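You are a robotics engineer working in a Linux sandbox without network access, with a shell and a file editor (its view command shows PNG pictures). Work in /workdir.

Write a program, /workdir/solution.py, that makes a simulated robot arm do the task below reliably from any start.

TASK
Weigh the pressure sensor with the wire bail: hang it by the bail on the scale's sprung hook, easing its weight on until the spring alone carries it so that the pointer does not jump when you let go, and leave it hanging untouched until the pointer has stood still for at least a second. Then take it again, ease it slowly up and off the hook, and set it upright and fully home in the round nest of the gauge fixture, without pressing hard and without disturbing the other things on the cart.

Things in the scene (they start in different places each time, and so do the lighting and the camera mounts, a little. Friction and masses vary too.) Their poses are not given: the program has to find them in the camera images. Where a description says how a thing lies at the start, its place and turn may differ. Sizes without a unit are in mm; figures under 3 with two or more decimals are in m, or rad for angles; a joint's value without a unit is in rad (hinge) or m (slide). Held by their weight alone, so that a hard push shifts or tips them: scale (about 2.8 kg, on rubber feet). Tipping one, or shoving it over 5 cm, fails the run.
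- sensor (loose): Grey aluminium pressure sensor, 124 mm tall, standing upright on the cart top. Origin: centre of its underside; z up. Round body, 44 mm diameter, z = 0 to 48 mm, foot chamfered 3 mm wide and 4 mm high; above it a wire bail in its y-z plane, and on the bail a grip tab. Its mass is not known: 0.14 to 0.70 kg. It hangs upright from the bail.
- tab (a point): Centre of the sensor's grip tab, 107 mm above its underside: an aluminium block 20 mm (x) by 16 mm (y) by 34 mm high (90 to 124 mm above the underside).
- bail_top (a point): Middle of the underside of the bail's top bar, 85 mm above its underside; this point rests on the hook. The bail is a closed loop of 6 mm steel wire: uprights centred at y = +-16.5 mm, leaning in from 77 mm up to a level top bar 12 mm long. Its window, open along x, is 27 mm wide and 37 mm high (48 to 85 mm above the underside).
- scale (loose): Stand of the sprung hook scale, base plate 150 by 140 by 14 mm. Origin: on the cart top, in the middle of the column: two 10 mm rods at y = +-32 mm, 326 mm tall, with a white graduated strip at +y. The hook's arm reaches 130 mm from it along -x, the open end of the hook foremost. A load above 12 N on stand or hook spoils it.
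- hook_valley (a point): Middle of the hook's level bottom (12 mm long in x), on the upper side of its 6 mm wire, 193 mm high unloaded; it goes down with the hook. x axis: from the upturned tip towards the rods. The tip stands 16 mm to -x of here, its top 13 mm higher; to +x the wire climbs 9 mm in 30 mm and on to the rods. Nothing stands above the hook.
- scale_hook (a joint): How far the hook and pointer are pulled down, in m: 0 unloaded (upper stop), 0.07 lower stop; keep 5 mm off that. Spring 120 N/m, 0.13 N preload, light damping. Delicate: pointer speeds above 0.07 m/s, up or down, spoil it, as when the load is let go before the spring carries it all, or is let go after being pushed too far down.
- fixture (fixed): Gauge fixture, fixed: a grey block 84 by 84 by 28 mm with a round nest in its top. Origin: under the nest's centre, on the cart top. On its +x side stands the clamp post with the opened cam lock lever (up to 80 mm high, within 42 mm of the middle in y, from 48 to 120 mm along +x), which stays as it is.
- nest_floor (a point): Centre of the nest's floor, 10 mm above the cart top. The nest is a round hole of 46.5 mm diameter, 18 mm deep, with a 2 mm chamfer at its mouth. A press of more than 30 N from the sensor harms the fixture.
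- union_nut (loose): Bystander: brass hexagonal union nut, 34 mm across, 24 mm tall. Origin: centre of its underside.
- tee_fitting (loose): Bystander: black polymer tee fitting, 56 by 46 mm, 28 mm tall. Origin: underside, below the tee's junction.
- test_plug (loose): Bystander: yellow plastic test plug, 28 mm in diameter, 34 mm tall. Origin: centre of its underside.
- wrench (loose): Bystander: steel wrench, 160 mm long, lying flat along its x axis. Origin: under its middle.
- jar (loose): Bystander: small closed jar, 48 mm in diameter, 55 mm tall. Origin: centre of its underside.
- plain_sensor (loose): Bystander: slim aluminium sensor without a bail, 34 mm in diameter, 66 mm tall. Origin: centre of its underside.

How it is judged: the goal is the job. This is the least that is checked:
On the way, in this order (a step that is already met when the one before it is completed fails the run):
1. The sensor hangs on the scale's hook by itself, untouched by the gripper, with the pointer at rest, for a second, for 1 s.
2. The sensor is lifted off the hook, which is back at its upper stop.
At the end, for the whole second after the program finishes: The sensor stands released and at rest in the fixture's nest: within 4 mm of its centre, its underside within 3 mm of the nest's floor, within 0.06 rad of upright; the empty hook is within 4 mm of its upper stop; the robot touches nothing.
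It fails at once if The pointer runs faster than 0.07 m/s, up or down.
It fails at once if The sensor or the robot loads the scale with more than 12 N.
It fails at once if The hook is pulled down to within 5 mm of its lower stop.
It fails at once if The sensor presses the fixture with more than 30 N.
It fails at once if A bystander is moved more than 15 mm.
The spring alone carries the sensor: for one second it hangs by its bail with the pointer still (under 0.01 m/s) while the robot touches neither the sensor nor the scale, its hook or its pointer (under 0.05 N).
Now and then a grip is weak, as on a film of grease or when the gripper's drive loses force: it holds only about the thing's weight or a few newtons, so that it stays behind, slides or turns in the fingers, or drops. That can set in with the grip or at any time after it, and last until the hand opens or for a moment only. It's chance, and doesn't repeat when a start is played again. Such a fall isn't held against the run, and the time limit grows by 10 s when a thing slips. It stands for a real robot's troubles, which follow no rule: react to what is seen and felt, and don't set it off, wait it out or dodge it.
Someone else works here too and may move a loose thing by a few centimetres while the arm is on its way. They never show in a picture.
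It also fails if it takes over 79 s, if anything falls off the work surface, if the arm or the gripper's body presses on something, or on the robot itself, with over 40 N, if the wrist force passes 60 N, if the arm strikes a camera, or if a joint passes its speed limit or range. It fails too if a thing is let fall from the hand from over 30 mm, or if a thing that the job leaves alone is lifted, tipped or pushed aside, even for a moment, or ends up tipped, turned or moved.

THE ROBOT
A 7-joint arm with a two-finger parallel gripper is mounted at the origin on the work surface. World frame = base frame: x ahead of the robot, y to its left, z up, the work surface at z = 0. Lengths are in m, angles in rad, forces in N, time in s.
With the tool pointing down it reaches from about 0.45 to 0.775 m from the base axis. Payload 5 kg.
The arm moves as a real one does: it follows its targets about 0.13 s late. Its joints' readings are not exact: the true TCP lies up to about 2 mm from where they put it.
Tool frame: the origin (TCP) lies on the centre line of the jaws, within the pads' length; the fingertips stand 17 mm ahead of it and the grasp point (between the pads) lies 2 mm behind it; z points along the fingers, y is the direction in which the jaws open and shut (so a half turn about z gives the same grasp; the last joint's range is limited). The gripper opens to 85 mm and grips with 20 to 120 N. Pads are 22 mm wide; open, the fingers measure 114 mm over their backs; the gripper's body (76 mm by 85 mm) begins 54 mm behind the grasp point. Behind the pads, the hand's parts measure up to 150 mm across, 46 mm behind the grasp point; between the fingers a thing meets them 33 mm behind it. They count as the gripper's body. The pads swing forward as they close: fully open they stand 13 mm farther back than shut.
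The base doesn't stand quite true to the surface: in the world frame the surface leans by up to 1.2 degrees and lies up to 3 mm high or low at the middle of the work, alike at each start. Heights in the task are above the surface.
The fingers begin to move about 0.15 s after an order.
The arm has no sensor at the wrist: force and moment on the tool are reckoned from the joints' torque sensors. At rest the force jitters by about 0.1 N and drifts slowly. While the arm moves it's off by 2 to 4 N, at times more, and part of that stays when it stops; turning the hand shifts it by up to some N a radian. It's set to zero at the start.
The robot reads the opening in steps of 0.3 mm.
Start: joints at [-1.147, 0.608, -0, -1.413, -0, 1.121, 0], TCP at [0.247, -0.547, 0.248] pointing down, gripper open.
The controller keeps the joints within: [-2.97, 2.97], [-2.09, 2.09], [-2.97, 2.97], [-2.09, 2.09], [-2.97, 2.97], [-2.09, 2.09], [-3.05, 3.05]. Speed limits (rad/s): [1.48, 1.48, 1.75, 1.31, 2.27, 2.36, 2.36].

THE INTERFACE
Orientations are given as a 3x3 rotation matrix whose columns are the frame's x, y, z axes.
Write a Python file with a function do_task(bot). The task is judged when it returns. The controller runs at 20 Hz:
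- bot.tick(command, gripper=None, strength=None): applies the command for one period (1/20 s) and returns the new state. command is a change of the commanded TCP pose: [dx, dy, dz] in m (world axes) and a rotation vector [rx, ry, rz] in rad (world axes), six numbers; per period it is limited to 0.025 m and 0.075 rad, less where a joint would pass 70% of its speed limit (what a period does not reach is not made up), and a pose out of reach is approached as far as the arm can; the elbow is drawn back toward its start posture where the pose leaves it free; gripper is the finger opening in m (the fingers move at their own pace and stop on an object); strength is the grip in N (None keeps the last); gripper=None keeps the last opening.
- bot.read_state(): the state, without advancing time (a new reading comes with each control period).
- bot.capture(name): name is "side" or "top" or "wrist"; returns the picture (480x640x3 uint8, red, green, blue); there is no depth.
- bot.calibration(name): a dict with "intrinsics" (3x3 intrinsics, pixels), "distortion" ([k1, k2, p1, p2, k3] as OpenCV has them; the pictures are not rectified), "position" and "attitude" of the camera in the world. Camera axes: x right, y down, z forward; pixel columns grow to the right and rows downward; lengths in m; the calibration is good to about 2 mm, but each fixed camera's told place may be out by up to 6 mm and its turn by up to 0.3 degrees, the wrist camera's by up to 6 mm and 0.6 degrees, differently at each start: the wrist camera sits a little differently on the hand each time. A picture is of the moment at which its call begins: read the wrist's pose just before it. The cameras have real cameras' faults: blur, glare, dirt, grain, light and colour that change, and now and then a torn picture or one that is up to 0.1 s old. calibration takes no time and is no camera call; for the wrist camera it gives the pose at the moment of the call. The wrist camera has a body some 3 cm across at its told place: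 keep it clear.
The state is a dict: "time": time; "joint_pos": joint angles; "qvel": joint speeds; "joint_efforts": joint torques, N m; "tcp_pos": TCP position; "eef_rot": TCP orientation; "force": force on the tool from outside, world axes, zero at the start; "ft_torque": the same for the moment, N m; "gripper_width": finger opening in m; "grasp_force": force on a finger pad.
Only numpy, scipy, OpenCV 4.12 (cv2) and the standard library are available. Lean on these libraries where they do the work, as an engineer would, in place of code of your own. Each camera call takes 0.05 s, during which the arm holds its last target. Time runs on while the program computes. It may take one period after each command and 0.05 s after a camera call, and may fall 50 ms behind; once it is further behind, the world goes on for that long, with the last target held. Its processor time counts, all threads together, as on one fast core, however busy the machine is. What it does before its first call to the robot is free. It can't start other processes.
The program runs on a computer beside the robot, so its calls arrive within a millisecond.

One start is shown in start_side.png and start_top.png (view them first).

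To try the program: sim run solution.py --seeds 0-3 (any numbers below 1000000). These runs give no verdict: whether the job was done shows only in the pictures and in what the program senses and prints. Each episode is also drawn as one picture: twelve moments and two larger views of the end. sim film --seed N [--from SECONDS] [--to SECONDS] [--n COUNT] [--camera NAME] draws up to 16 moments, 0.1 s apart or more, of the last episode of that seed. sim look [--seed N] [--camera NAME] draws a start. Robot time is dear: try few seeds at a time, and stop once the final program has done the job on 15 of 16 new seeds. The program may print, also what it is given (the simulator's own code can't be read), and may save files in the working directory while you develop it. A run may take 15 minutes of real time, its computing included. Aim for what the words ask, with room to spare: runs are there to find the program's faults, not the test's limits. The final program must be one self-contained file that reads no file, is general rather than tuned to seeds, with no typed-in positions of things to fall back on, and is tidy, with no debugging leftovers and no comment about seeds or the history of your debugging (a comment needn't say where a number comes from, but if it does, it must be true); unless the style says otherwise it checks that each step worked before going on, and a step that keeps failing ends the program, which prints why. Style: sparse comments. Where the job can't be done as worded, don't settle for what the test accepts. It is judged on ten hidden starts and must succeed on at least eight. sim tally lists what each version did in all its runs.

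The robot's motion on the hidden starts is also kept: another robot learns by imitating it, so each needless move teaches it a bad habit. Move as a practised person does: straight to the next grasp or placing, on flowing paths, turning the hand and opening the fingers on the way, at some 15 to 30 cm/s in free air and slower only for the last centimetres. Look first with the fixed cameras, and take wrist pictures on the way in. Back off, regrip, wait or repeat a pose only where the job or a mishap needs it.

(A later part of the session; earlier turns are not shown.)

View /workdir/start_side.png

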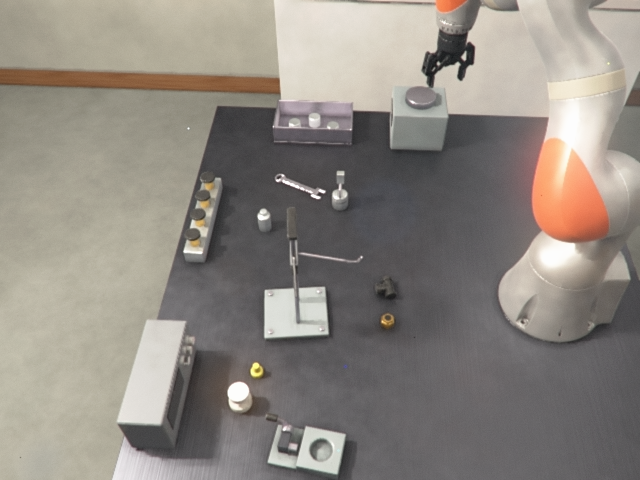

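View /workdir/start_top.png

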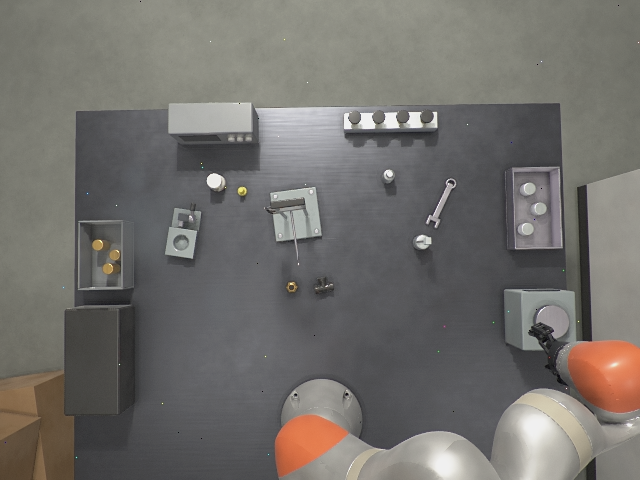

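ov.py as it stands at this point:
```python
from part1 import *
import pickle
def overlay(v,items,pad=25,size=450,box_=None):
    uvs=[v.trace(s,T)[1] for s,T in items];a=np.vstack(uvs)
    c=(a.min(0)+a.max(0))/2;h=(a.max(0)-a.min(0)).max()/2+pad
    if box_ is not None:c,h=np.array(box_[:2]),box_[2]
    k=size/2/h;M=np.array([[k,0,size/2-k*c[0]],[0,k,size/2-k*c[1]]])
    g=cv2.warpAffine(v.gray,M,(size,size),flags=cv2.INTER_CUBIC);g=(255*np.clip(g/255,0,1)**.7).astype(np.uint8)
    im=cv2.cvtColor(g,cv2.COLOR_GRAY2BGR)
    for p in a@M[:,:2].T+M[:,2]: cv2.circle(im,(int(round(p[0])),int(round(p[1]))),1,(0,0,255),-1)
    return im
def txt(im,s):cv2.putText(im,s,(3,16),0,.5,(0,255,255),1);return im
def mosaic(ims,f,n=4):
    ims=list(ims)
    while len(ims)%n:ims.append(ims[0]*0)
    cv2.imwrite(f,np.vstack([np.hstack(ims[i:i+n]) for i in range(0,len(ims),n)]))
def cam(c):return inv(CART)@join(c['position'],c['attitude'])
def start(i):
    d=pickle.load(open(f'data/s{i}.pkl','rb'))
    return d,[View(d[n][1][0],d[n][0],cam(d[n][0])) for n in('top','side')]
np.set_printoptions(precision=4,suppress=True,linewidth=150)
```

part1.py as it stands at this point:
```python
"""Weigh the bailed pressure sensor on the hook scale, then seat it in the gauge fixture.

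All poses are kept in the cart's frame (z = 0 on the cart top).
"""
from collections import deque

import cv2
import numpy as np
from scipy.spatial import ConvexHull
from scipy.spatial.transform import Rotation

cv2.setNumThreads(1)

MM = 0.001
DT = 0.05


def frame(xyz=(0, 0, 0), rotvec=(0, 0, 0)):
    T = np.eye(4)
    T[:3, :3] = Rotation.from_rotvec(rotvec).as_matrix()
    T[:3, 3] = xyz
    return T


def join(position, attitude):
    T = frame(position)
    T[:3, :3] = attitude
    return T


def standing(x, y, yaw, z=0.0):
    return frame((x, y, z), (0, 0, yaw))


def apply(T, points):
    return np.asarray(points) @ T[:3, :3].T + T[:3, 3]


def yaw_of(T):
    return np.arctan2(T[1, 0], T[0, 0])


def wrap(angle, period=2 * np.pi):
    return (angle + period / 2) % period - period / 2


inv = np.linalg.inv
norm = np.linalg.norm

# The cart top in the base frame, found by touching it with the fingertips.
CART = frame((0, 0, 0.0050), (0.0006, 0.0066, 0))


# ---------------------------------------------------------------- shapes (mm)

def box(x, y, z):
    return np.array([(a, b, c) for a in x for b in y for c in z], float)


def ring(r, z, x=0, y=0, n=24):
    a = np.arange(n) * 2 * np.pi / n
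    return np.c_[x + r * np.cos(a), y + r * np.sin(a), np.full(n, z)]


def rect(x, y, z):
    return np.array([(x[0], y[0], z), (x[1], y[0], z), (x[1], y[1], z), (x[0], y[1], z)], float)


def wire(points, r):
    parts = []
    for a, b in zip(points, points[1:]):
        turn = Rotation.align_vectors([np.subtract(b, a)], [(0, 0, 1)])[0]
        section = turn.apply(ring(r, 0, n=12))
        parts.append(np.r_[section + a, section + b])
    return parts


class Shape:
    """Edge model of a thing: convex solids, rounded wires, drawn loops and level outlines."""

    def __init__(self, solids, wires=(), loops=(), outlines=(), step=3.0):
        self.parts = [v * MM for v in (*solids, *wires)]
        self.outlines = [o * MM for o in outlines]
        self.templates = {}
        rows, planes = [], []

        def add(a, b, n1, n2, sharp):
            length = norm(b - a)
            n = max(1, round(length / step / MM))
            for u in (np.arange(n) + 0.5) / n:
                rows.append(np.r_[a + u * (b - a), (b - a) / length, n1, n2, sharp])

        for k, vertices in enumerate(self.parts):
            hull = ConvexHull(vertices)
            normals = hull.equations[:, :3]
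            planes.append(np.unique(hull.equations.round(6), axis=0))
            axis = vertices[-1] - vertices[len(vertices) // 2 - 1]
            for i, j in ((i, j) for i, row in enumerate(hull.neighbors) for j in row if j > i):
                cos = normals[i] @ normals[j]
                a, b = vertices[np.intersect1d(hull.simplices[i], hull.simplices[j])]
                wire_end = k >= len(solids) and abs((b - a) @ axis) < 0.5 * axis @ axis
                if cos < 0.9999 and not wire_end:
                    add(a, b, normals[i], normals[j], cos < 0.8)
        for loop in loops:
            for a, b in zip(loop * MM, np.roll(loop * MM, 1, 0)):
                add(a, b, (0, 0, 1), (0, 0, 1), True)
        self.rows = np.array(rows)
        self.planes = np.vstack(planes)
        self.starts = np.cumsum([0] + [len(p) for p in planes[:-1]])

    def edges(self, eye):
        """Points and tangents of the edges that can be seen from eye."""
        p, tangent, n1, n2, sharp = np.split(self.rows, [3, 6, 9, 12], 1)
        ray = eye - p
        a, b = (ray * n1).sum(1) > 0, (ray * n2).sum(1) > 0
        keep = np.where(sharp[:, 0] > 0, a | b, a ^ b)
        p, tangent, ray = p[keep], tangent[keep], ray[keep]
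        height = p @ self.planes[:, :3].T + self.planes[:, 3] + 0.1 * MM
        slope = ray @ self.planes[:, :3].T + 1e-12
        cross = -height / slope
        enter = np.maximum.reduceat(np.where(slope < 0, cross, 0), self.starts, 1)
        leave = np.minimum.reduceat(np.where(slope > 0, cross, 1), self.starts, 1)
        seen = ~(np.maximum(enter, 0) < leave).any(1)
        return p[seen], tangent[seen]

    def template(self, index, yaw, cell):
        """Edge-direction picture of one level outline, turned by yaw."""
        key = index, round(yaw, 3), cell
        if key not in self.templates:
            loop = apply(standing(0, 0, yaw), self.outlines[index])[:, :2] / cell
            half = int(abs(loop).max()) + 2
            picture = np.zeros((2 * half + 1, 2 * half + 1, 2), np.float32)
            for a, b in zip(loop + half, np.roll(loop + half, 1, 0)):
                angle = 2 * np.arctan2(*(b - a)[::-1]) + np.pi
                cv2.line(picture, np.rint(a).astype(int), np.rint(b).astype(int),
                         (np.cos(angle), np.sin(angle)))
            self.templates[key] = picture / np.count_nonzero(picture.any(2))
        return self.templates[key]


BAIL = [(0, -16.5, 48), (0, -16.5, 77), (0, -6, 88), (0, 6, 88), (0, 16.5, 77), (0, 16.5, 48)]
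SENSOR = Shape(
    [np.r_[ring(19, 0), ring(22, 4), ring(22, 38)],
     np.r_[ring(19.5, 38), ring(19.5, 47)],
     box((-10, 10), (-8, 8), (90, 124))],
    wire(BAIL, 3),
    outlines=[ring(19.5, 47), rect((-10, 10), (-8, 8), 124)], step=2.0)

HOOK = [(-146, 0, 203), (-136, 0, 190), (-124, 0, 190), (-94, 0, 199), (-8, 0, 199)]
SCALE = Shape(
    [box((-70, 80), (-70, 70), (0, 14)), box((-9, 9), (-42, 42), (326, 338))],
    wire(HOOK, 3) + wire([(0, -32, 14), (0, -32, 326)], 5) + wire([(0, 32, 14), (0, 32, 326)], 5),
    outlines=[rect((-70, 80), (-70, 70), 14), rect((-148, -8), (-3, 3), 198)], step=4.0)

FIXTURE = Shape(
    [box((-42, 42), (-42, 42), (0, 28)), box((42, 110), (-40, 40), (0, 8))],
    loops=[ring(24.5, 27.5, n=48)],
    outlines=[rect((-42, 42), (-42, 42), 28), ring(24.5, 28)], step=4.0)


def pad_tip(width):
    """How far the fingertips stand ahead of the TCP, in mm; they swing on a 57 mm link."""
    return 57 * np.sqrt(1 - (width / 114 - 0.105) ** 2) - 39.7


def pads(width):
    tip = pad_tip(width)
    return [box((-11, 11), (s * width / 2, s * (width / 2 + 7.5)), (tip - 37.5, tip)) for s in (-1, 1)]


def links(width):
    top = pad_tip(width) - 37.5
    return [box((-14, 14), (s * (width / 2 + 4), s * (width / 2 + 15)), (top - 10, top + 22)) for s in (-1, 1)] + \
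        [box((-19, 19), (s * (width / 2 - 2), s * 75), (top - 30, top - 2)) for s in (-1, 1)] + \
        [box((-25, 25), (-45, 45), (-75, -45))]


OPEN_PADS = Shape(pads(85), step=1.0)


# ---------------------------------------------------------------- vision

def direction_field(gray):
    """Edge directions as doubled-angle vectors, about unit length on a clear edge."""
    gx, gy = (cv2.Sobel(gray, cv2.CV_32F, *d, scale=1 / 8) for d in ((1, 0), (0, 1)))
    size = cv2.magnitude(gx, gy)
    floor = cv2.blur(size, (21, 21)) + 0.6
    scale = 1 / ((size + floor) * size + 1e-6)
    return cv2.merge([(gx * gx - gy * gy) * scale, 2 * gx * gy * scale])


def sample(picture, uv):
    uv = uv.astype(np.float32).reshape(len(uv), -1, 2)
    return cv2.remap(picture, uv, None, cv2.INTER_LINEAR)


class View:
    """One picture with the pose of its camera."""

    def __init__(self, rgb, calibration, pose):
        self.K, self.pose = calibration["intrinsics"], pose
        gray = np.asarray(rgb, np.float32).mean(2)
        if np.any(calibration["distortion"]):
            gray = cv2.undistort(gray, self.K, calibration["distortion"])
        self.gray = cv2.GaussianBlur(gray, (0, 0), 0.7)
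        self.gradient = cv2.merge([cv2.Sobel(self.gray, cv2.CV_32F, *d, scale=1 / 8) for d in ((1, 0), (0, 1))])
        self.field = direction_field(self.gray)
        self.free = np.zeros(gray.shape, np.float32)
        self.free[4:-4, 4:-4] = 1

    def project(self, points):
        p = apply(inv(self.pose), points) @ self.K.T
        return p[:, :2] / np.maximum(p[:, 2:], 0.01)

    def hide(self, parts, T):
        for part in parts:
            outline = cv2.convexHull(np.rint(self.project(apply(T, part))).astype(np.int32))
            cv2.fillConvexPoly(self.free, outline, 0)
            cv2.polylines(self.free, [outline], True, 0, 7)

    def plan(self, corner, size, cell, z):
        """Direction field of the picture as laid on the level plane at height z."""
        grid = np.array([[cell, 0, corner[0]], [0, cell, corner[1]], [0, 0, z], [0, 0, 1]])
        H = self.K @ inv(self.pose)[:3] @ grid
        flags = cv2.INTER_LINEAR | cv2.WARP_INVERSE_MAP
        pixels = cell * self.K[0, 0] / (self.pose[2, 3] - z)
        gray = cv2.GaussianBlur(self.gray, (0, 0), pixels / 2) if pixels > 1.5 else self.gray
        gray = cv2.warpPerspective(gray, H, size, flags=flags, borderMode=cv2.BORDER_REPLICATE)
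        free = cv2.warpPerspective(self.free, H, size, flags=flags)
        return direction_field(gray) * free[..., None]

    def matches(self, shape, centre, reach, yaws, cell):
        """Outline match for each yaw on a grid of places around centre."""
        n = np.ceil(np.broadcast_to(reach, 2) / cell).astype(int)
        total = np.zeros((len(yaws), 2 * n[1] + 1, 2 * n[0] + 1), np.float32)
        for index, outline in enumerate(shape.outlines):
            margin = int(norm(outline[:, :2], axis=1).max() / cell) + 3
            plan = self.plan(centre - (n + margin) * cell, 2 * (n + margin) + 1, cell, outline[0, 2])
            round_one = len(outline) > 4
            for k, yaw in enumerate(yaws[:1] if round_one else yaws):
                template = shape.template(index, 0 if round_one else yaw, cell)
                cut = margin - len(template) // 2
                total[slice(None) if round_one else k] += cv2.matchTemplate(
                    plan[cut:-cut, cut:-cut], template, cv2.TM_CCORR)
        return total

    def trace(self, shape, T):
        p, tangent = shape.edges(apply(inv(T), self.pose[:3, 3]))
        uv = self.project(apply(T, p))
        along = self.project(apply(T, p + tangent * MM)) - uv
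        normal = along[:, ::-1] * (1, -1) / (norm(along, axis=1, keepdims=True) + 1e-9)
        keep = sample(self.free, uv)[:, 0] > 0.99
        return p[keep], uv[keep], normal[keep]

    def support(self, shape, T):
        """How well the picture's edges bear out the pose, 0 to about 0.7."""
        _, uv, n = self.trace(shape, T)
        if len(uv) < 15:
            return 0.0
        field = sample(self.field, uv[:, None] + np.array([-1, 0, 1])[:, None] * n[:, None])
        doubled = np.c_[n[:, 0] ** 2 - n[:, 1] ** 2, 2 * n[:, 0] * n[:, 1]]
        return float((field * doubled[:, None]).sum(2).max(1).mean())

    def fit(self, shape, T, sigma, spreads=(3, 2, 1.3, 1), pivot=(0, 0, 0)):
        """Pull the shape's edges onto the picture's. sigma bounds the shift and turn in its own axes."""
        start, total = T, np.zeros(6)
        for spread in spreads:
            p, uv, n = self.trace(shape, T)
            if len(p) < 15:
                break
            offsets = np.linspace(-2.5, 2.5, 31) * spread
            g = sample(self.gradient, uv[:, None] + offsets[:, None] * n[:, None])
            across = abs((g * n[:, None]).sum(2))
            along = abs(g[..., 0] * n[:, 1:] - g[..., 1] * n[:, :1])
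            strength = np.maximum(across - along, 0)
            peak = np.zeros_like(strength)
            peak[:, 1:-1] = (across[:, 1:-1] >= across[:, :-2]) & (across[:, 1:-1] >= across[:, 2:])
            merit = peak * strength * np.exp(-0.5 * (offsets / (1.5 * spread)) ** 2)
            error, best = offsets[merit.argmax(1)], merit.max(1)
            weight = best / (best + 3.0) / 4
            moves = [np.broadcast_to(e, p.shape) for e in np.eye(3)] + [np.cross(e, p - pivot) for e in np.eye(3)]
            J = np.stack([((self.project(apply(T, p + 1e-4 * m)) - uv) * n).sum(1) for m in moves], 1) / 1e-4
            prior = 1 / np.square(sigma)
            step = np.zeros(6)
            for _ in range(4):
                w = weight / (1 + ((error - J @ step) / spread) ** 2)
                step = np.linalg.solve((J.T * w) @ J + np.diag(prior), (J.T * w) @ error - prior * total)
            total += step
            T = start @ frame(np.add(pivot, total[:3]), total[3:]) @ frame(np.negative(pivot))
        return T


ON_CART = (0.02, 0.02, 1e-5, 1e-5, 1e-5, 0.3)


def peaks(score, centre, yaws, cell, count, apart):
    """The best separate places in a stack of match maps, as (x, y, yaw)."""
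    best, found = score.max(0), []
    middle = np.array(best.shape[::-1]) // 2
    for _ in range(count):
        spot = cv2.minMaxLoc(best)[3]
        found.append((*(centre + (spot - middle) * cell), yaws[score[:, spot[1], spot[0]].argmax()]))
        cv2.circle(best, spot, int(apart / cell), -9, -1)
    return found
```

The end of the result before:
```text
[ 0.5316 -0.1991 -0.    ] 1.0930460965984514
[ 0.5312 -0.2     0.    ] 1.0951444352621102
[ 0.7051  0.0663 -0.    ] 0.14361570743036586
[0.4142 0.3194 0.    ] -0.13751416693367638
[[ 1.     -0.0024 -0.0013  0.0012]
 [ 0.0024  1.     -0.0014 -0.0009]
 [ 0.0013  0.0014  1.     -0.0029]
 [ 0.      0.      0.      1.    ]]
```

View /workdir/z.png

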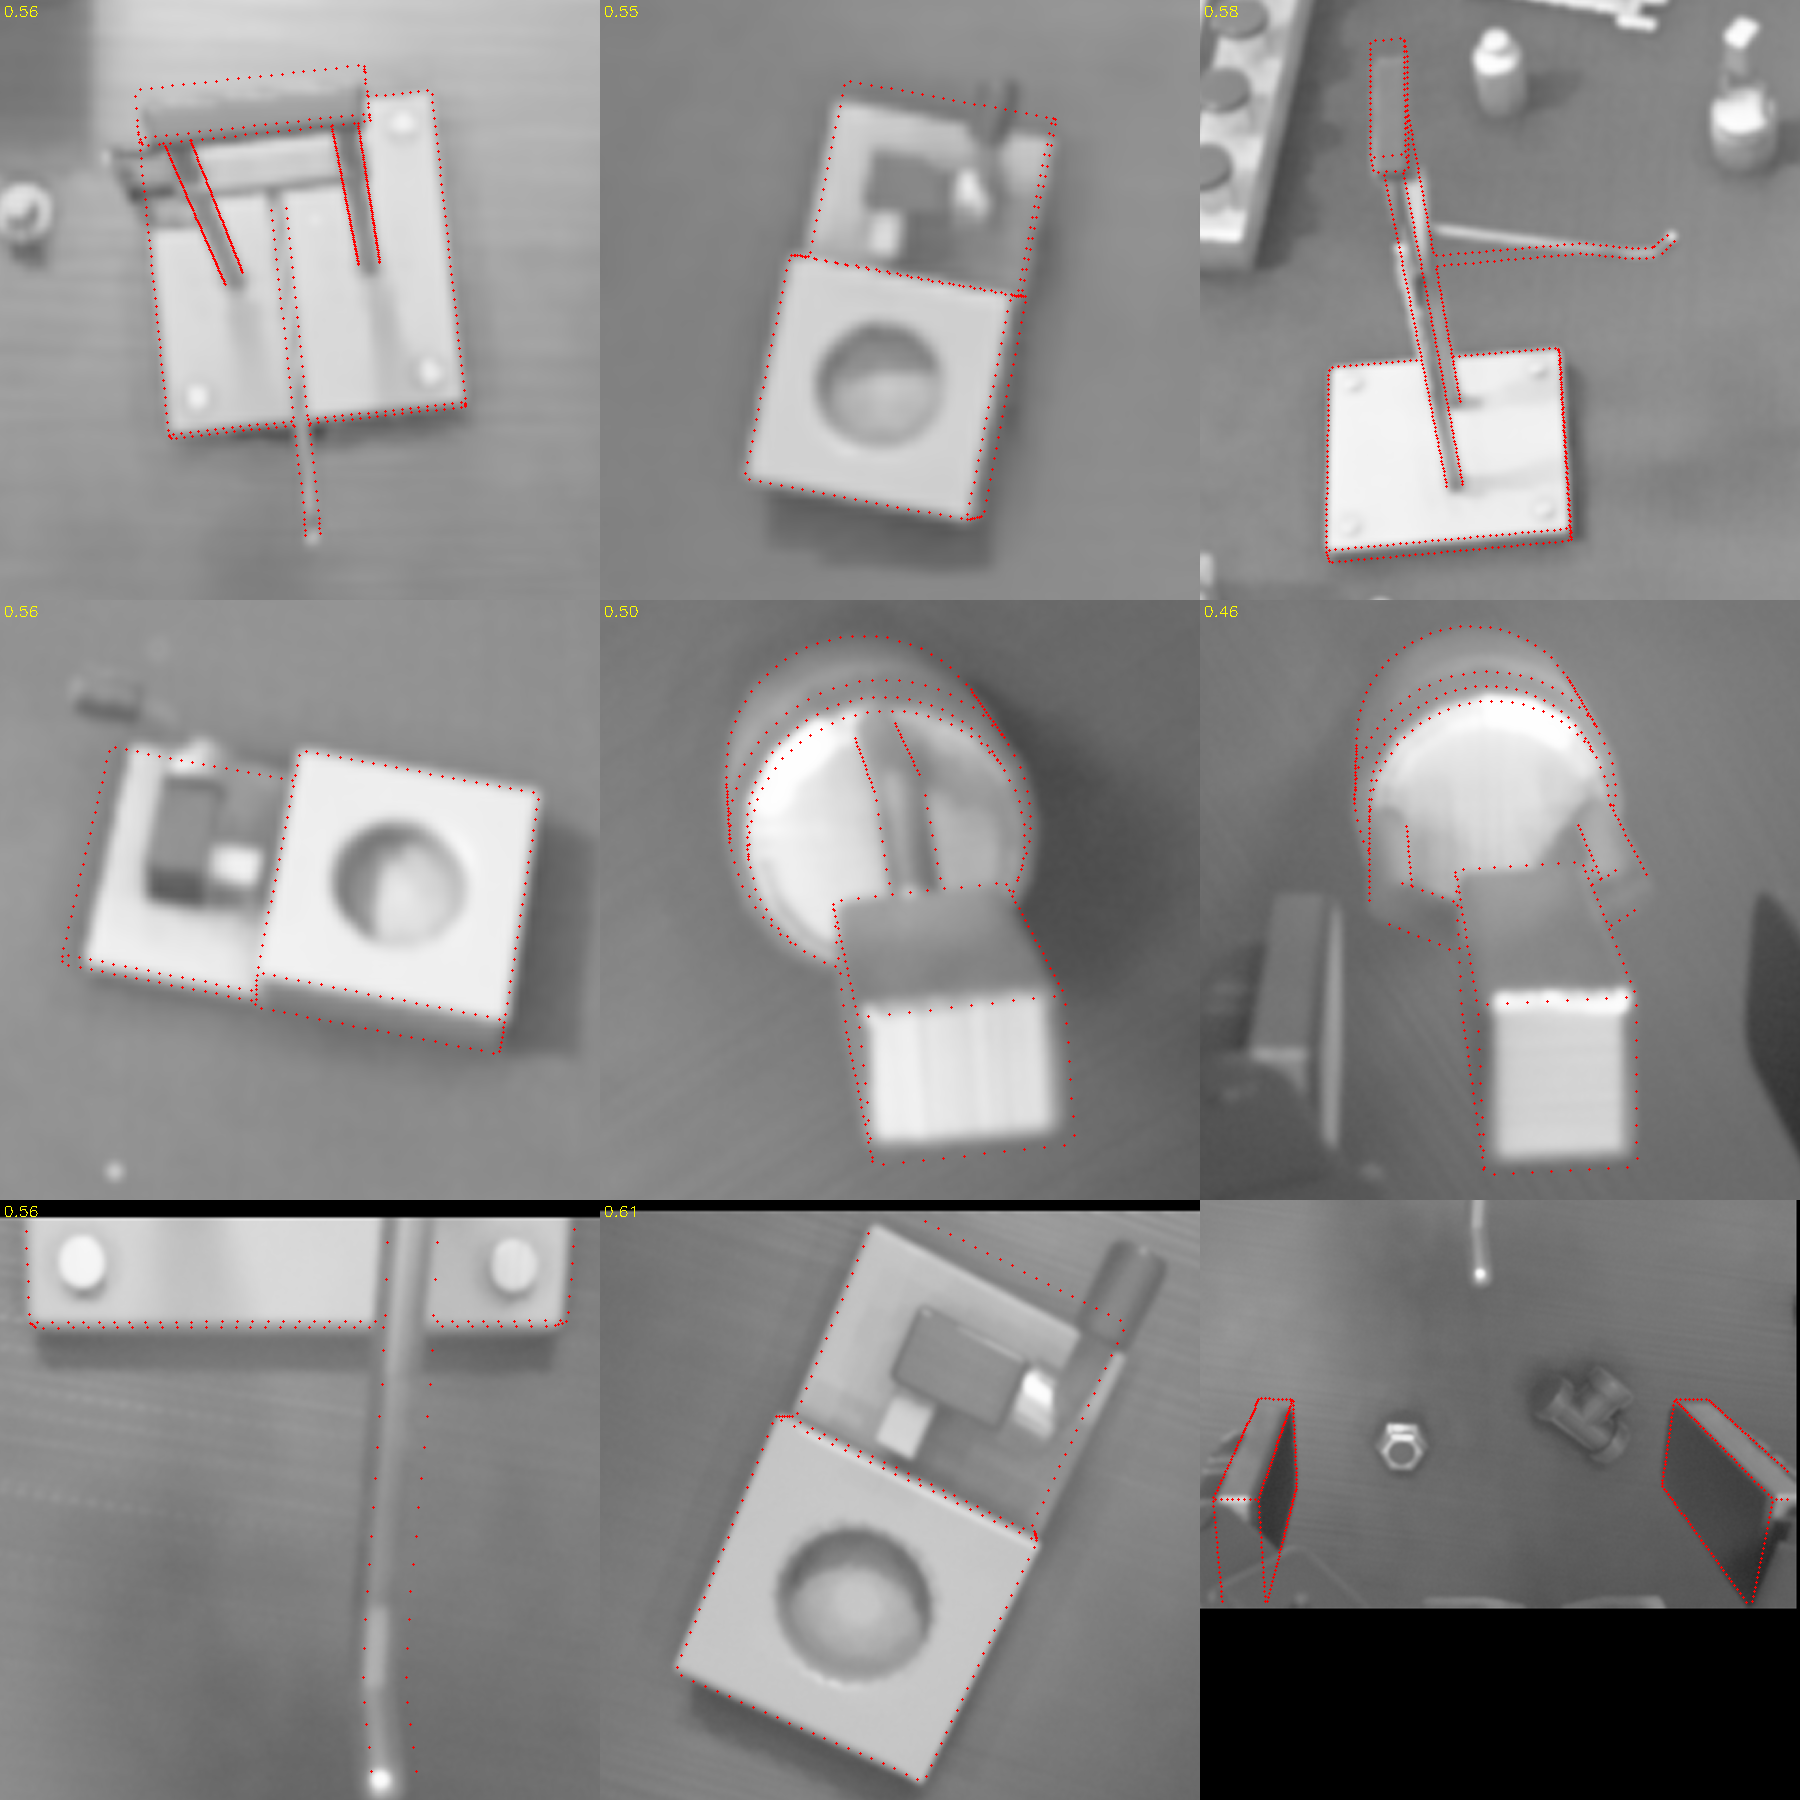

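```bash
cd /workdir; python3 - <<'E'
s=open('part1.py').read()
s=s.replace("(-94, 0, 199), (-8, 0, 199)]","(-94, 0, 199), (-8, 0, 220)]").replace("box((42, 110)","box((42, 102)").replace("ring(24.5, 27.5, n=48)","ring(24.5, 28, n=36)").replace("(326, 338)","(320, 332)")
s=s.replace("box((-10, 10), (-8, 8), (90, 124))]","box((-9.6, 9.6), (-7.6, 7.6), (90, 123.6))]")
s+='''

def survey(views, shape, yaws, centre=(0.56, 0.0), reach=(0.26, 0.5), count=4):
    """Find a thing in the fixed cameras' pictures. Returns its pose and their support."""
    cell, centre = 3 * MM, np.array(centre)
    slack = np.ones((3, 3), np.uint8)
    score = sum(np.array([cv2.dilate(m, slack) for m in v.matches(shape, centre, reach, yaws, cell)]) for v in views)
    found = []
    for x, y, yaw in peaks(score, centre, yaws, cell, count, 0.03):
        fits = [v.fit(shape, standing(x, y, yaw), ON_CART, (2, 1.2, 0.8)) for v in views]
        place = np.mean([T[:2, 3] for T in fits], 0)
        turn = yaw + np.mean([wrap(yaw_of(T) - yaw) for T in fits])
        found.append((standing(*place, turn), np.mean([v.support(shape, T) for v, T in zip(views, fits)])))
    survey.found=found
    return max(found, key=lambda f: f[1])
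'''
open('part1.py','w').write(s)
E
cat > t2.py <<'E'
from ov import *
import time
ims=[];out=[]
for i in range(12):
  d,vs=start(i);o=[]
  for n,s,y in (('scale',SCALE,np.arange(-.8,.81,.1)),('fix',FIXTURE,np.arange(-.75,.8,.15)),('sen',SENSOR,np.arange(0,3.1,np.pi/8))):
    t=time.process_time();T,sc=survey(vs,s,y);t=time.process_time()-t
    print(i,n,T[:2,3],'%.2f r%.3f'%(yaw_of(T),norm(T[:2,3])),np.round([f[1] for f in survey.found],2),'%.2fs'%t);o.append(T)
    if n=='sen':
      for v in vs: ims.append(txt(overlay(v,[(s,v.fit(s,T,ON_CART,(2,1,.8)))],6,300),str(i)))
  out.append(o)
mosaic(ims,'z.png',6);pickle.dump(out,open('data/poses.pkl','wb'))
E
python3 t2.py
```

View /workdir/z.png

```text
Traceback (most recent call last):
  File "/workdir/t2.py", line 7, in <module>
    t=time.process_time();T,sc=survey(vs,s,y);t=time.process_time()-t
                               ~~~~~~^^^^^^^^
  File "/workdir/part1.py", line 311, in survey
    score = sum(np.array([cv2.dilate(m, slack) for m in v.matches(shape, centre, reach, yaws, cell)]) for v in views)
  File "/workdir/part1.py", line 311, in <genexpr>
    score = sum(np.array([cv2.dilate(m, slack) for m in v.matches(shape, centre, reach, yaws, cell)]) for v in views)
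                                                        ~~~~~~~~~^^^^^^^^^^^^^^^^^^^^^^^^^^^^^^^^^^
  File "/workdir/part1.py", line 243, in matches
    total[slice(None) if round_one else k] += cv2.matchTemplate(
                                              ~~~~~~~~~~~~~~~~~^
cv2.error: OpenCV(4.12.0) /io/opencv/modules/imgproc/src/templmatch.cpp:1168: error: (-215:Assertion failed) (depth == CV_8U || depth == CV_32F) && type == _templ.type() && _img.dims() <= 2 in function 'matchTemplate'
```

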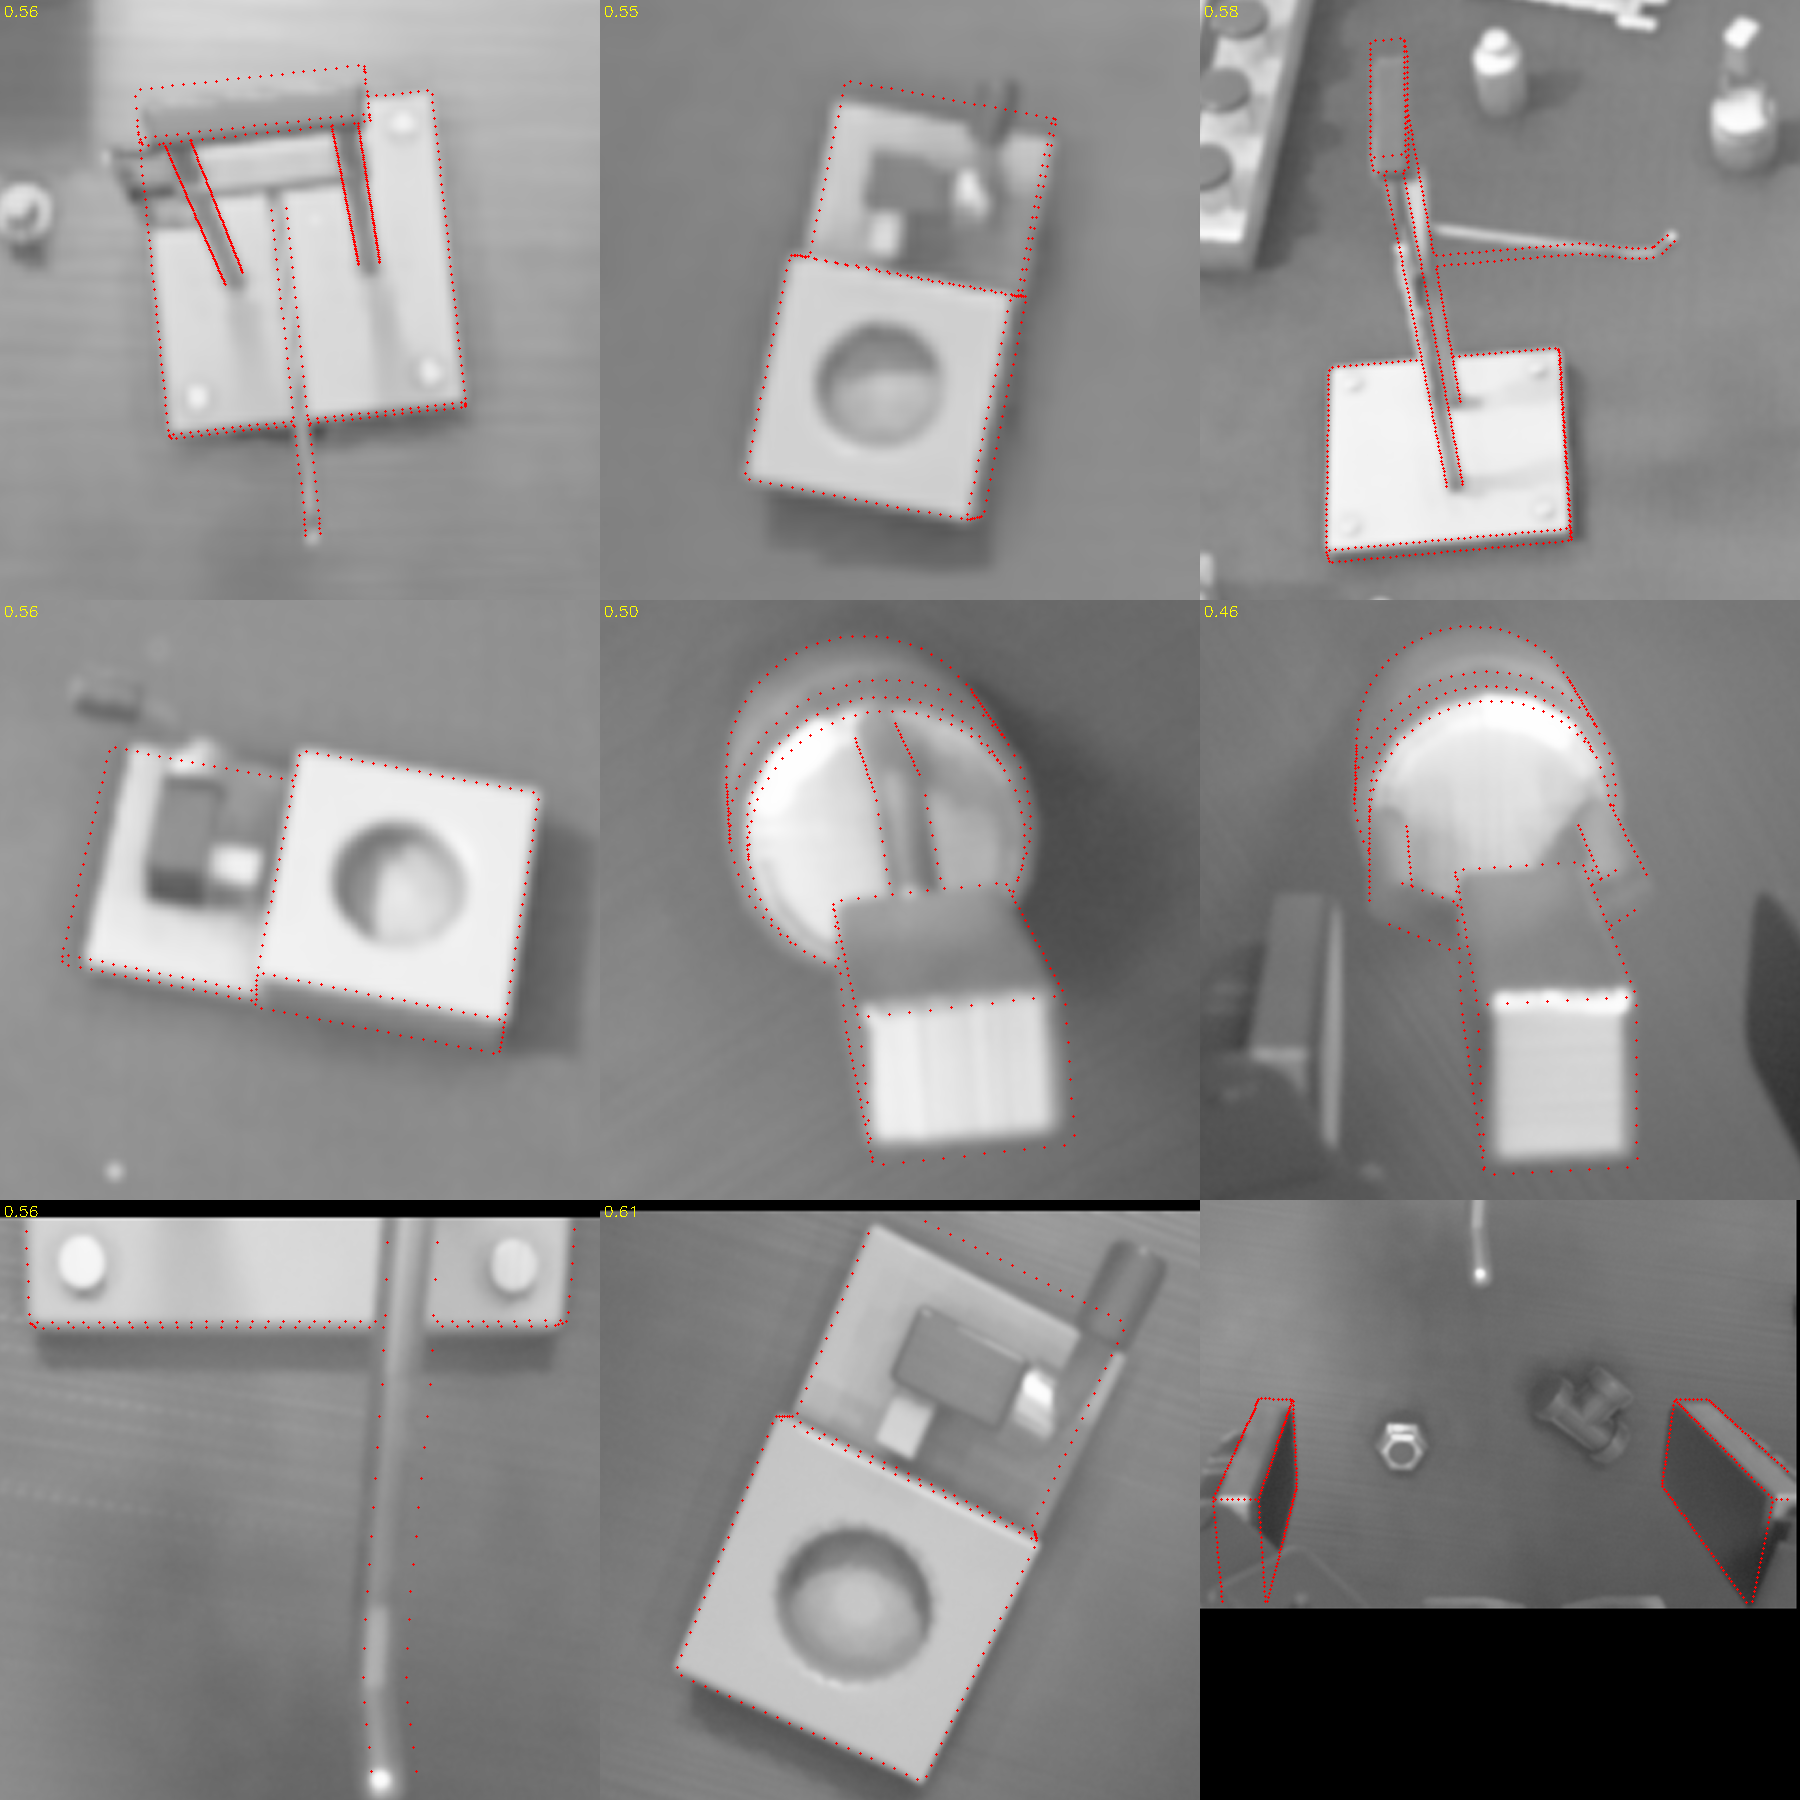

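```bash
cd /workdir; sed -i 's|picture / np.count_nonzero(picture.any(2))|picture / float(picture.any(2).sum())|' part1.py; export OMP_NUM_THREADS=1 OPENBLAS_NUM_THREADS=1; python3 t2.py
```

View /workdir/z.png

```text
0 scale [0.6866 0.041 ] -0.39 r0.688 [0.55 0.27 0.25 0.19] 0.50s
0 fix [0.3947 0.2809] -0.34 r0.484 [0.59 0.19 0.19 0.23] 0.17s
0 sen [ 0.4486 -0.11  ] 1.93 r0.462 [0.52 0.38 0.23 0.27] 0.15s
1 scale [0.612  0.1366] 0.16 r0.627 [0.59 0.14 0.13 0.08] 0.49s
1 fix [0.4493 0.311 ] 0.03 r0.546 [0.59 0.21 0.22 0.29] 0.16s
1 sen [ 0.4125 -0.2239] 1.54 r0.469 [0.44 0.34 0.32 0.26] 0.15s
2 scale [0.7043 0.0389] -0.23 r0.705 [0.56 0.11 0.18 0.16] 0.52s
2 fix [0.4186 0.188 ] -0.25 r0.459 [0.62 0.21 0.19 0.27] 0.17s
2 sen [ 0.5003 -0.274 ] 2.84 r0.570 [0.53 0.39 0.32 0.22] 0.15s
3 scale [ 0.6391 -0.0554] -0.25 r0.641 [0.55 0.13 0.13 0.12] 0.53s
3 fix [0.5211 0.1488] 0.01 r0.542 [0.64 0.23 0.19 0.22] 0.17s
3 sen [ 0.5714 -0.3216] 1.13 r0.656 [0.49 0.38 0.3  0.27] 0.15s
4 scale [ 0.6817 -0.0237] 0.08 r0.682 [0.55 0.22 0.28 0.18] 0.51s
4 fix [0.5889 0.3347] -0.02 r0.677 [0.61 0.23 0.25 0.21] 0.16s
4 sen [ 0.471  -0.3262] 2.43 r0.573 [0.48 0.4  0.32 0.28] 0.15s
5 scale [0.6761 0.1553] -0.04 r0.694 [0.59 0.2  0.12 0.17] 0.50s
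5 fix [ 0.4261 -0.2597] -0.18 r0.499 [0.63 0.24 0.24 0.39] 0.16s
5 sen [0.3823 0.3161] 2.86 r0.496 [0.46 0.33 0.32 0.27] 0.14s
6 scale [ 0.6801 -0.0398] -0.07 r0.681 [0.54 0.2  0.12 0.1 ] 0.49s
6 fix [ 0.3685 -0.2488] 0.24 r0.445 [0.6  0.23 0.19 0.25] 0.16s
6 sen [0.4558 0.3375] 2.78 r0.567 [0.53 0.4  0.33 0.22] 0.15s
7 scale [0.7081 0.068 ] 0.14 r0.711 [0.59 0.12 0.21 0.06] 0.50s
7 fix [0.4184 0.3202] -0.15 r0.527 [0.62 0.16 0.19 0.26] 0.16s
7 sen [ 0.5359 -0.1995] 1.09 r0.572 [0.5  0.43 0.33 0.26] 0.15s
8 scale [0.6648 0.0656] 0.24 r0.668 [0.55 0.09 0.22 0.16] 0.49s
8 fix [ 0.3813 -0.277 ] -0.17 r0.471 [0.58 0.19 0.18 0.25] 0.16s
8 sen [0.4746 0.2368] 1.44 r0.530 [0.52 0.43 0.37 0.25] 0.14s
9 scale [ 0.673  -0.0973] 0.12 r0.680 [0.57 0.14 0.18 0.19] 0.49s
9 fix [ 0.4502 -0.3074] -0.29 r0.545 [0.6  0.24 0.2  0.25] 0.17s
9 sen [0.3965 0.4103] 0.99 r0.571 [0.4  0.39 0.34 0.18] 0.15s
10 scale [0.6478 0.0436] 0.28 r0.649 [0.55 0.18 0.17 0.15] 0.49s
10 fix [0.4396 0.2543] -0.12 r0.508 [0.58 0.22 0.25 0.2 ] 0.16s
10 sen [ 0.4508 -0.2134] 2.39 r0.499 [0.43 0.42 0.24 0.19] 0.14s
11 scale [ 0.5496 -0.0764] -0.02 r0.555 [0.5  0.13 0.08 0.23] 0.49s
11 fix [ 0.4687 -0.2873] -0.00 r0.550 [0.53 0.17 0.27 0.21] 0.16s
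11 sen [0.5306 0.348 ] 0.14 r0.635 [0.47 0.37 0.19 0.37] 0.15s
```

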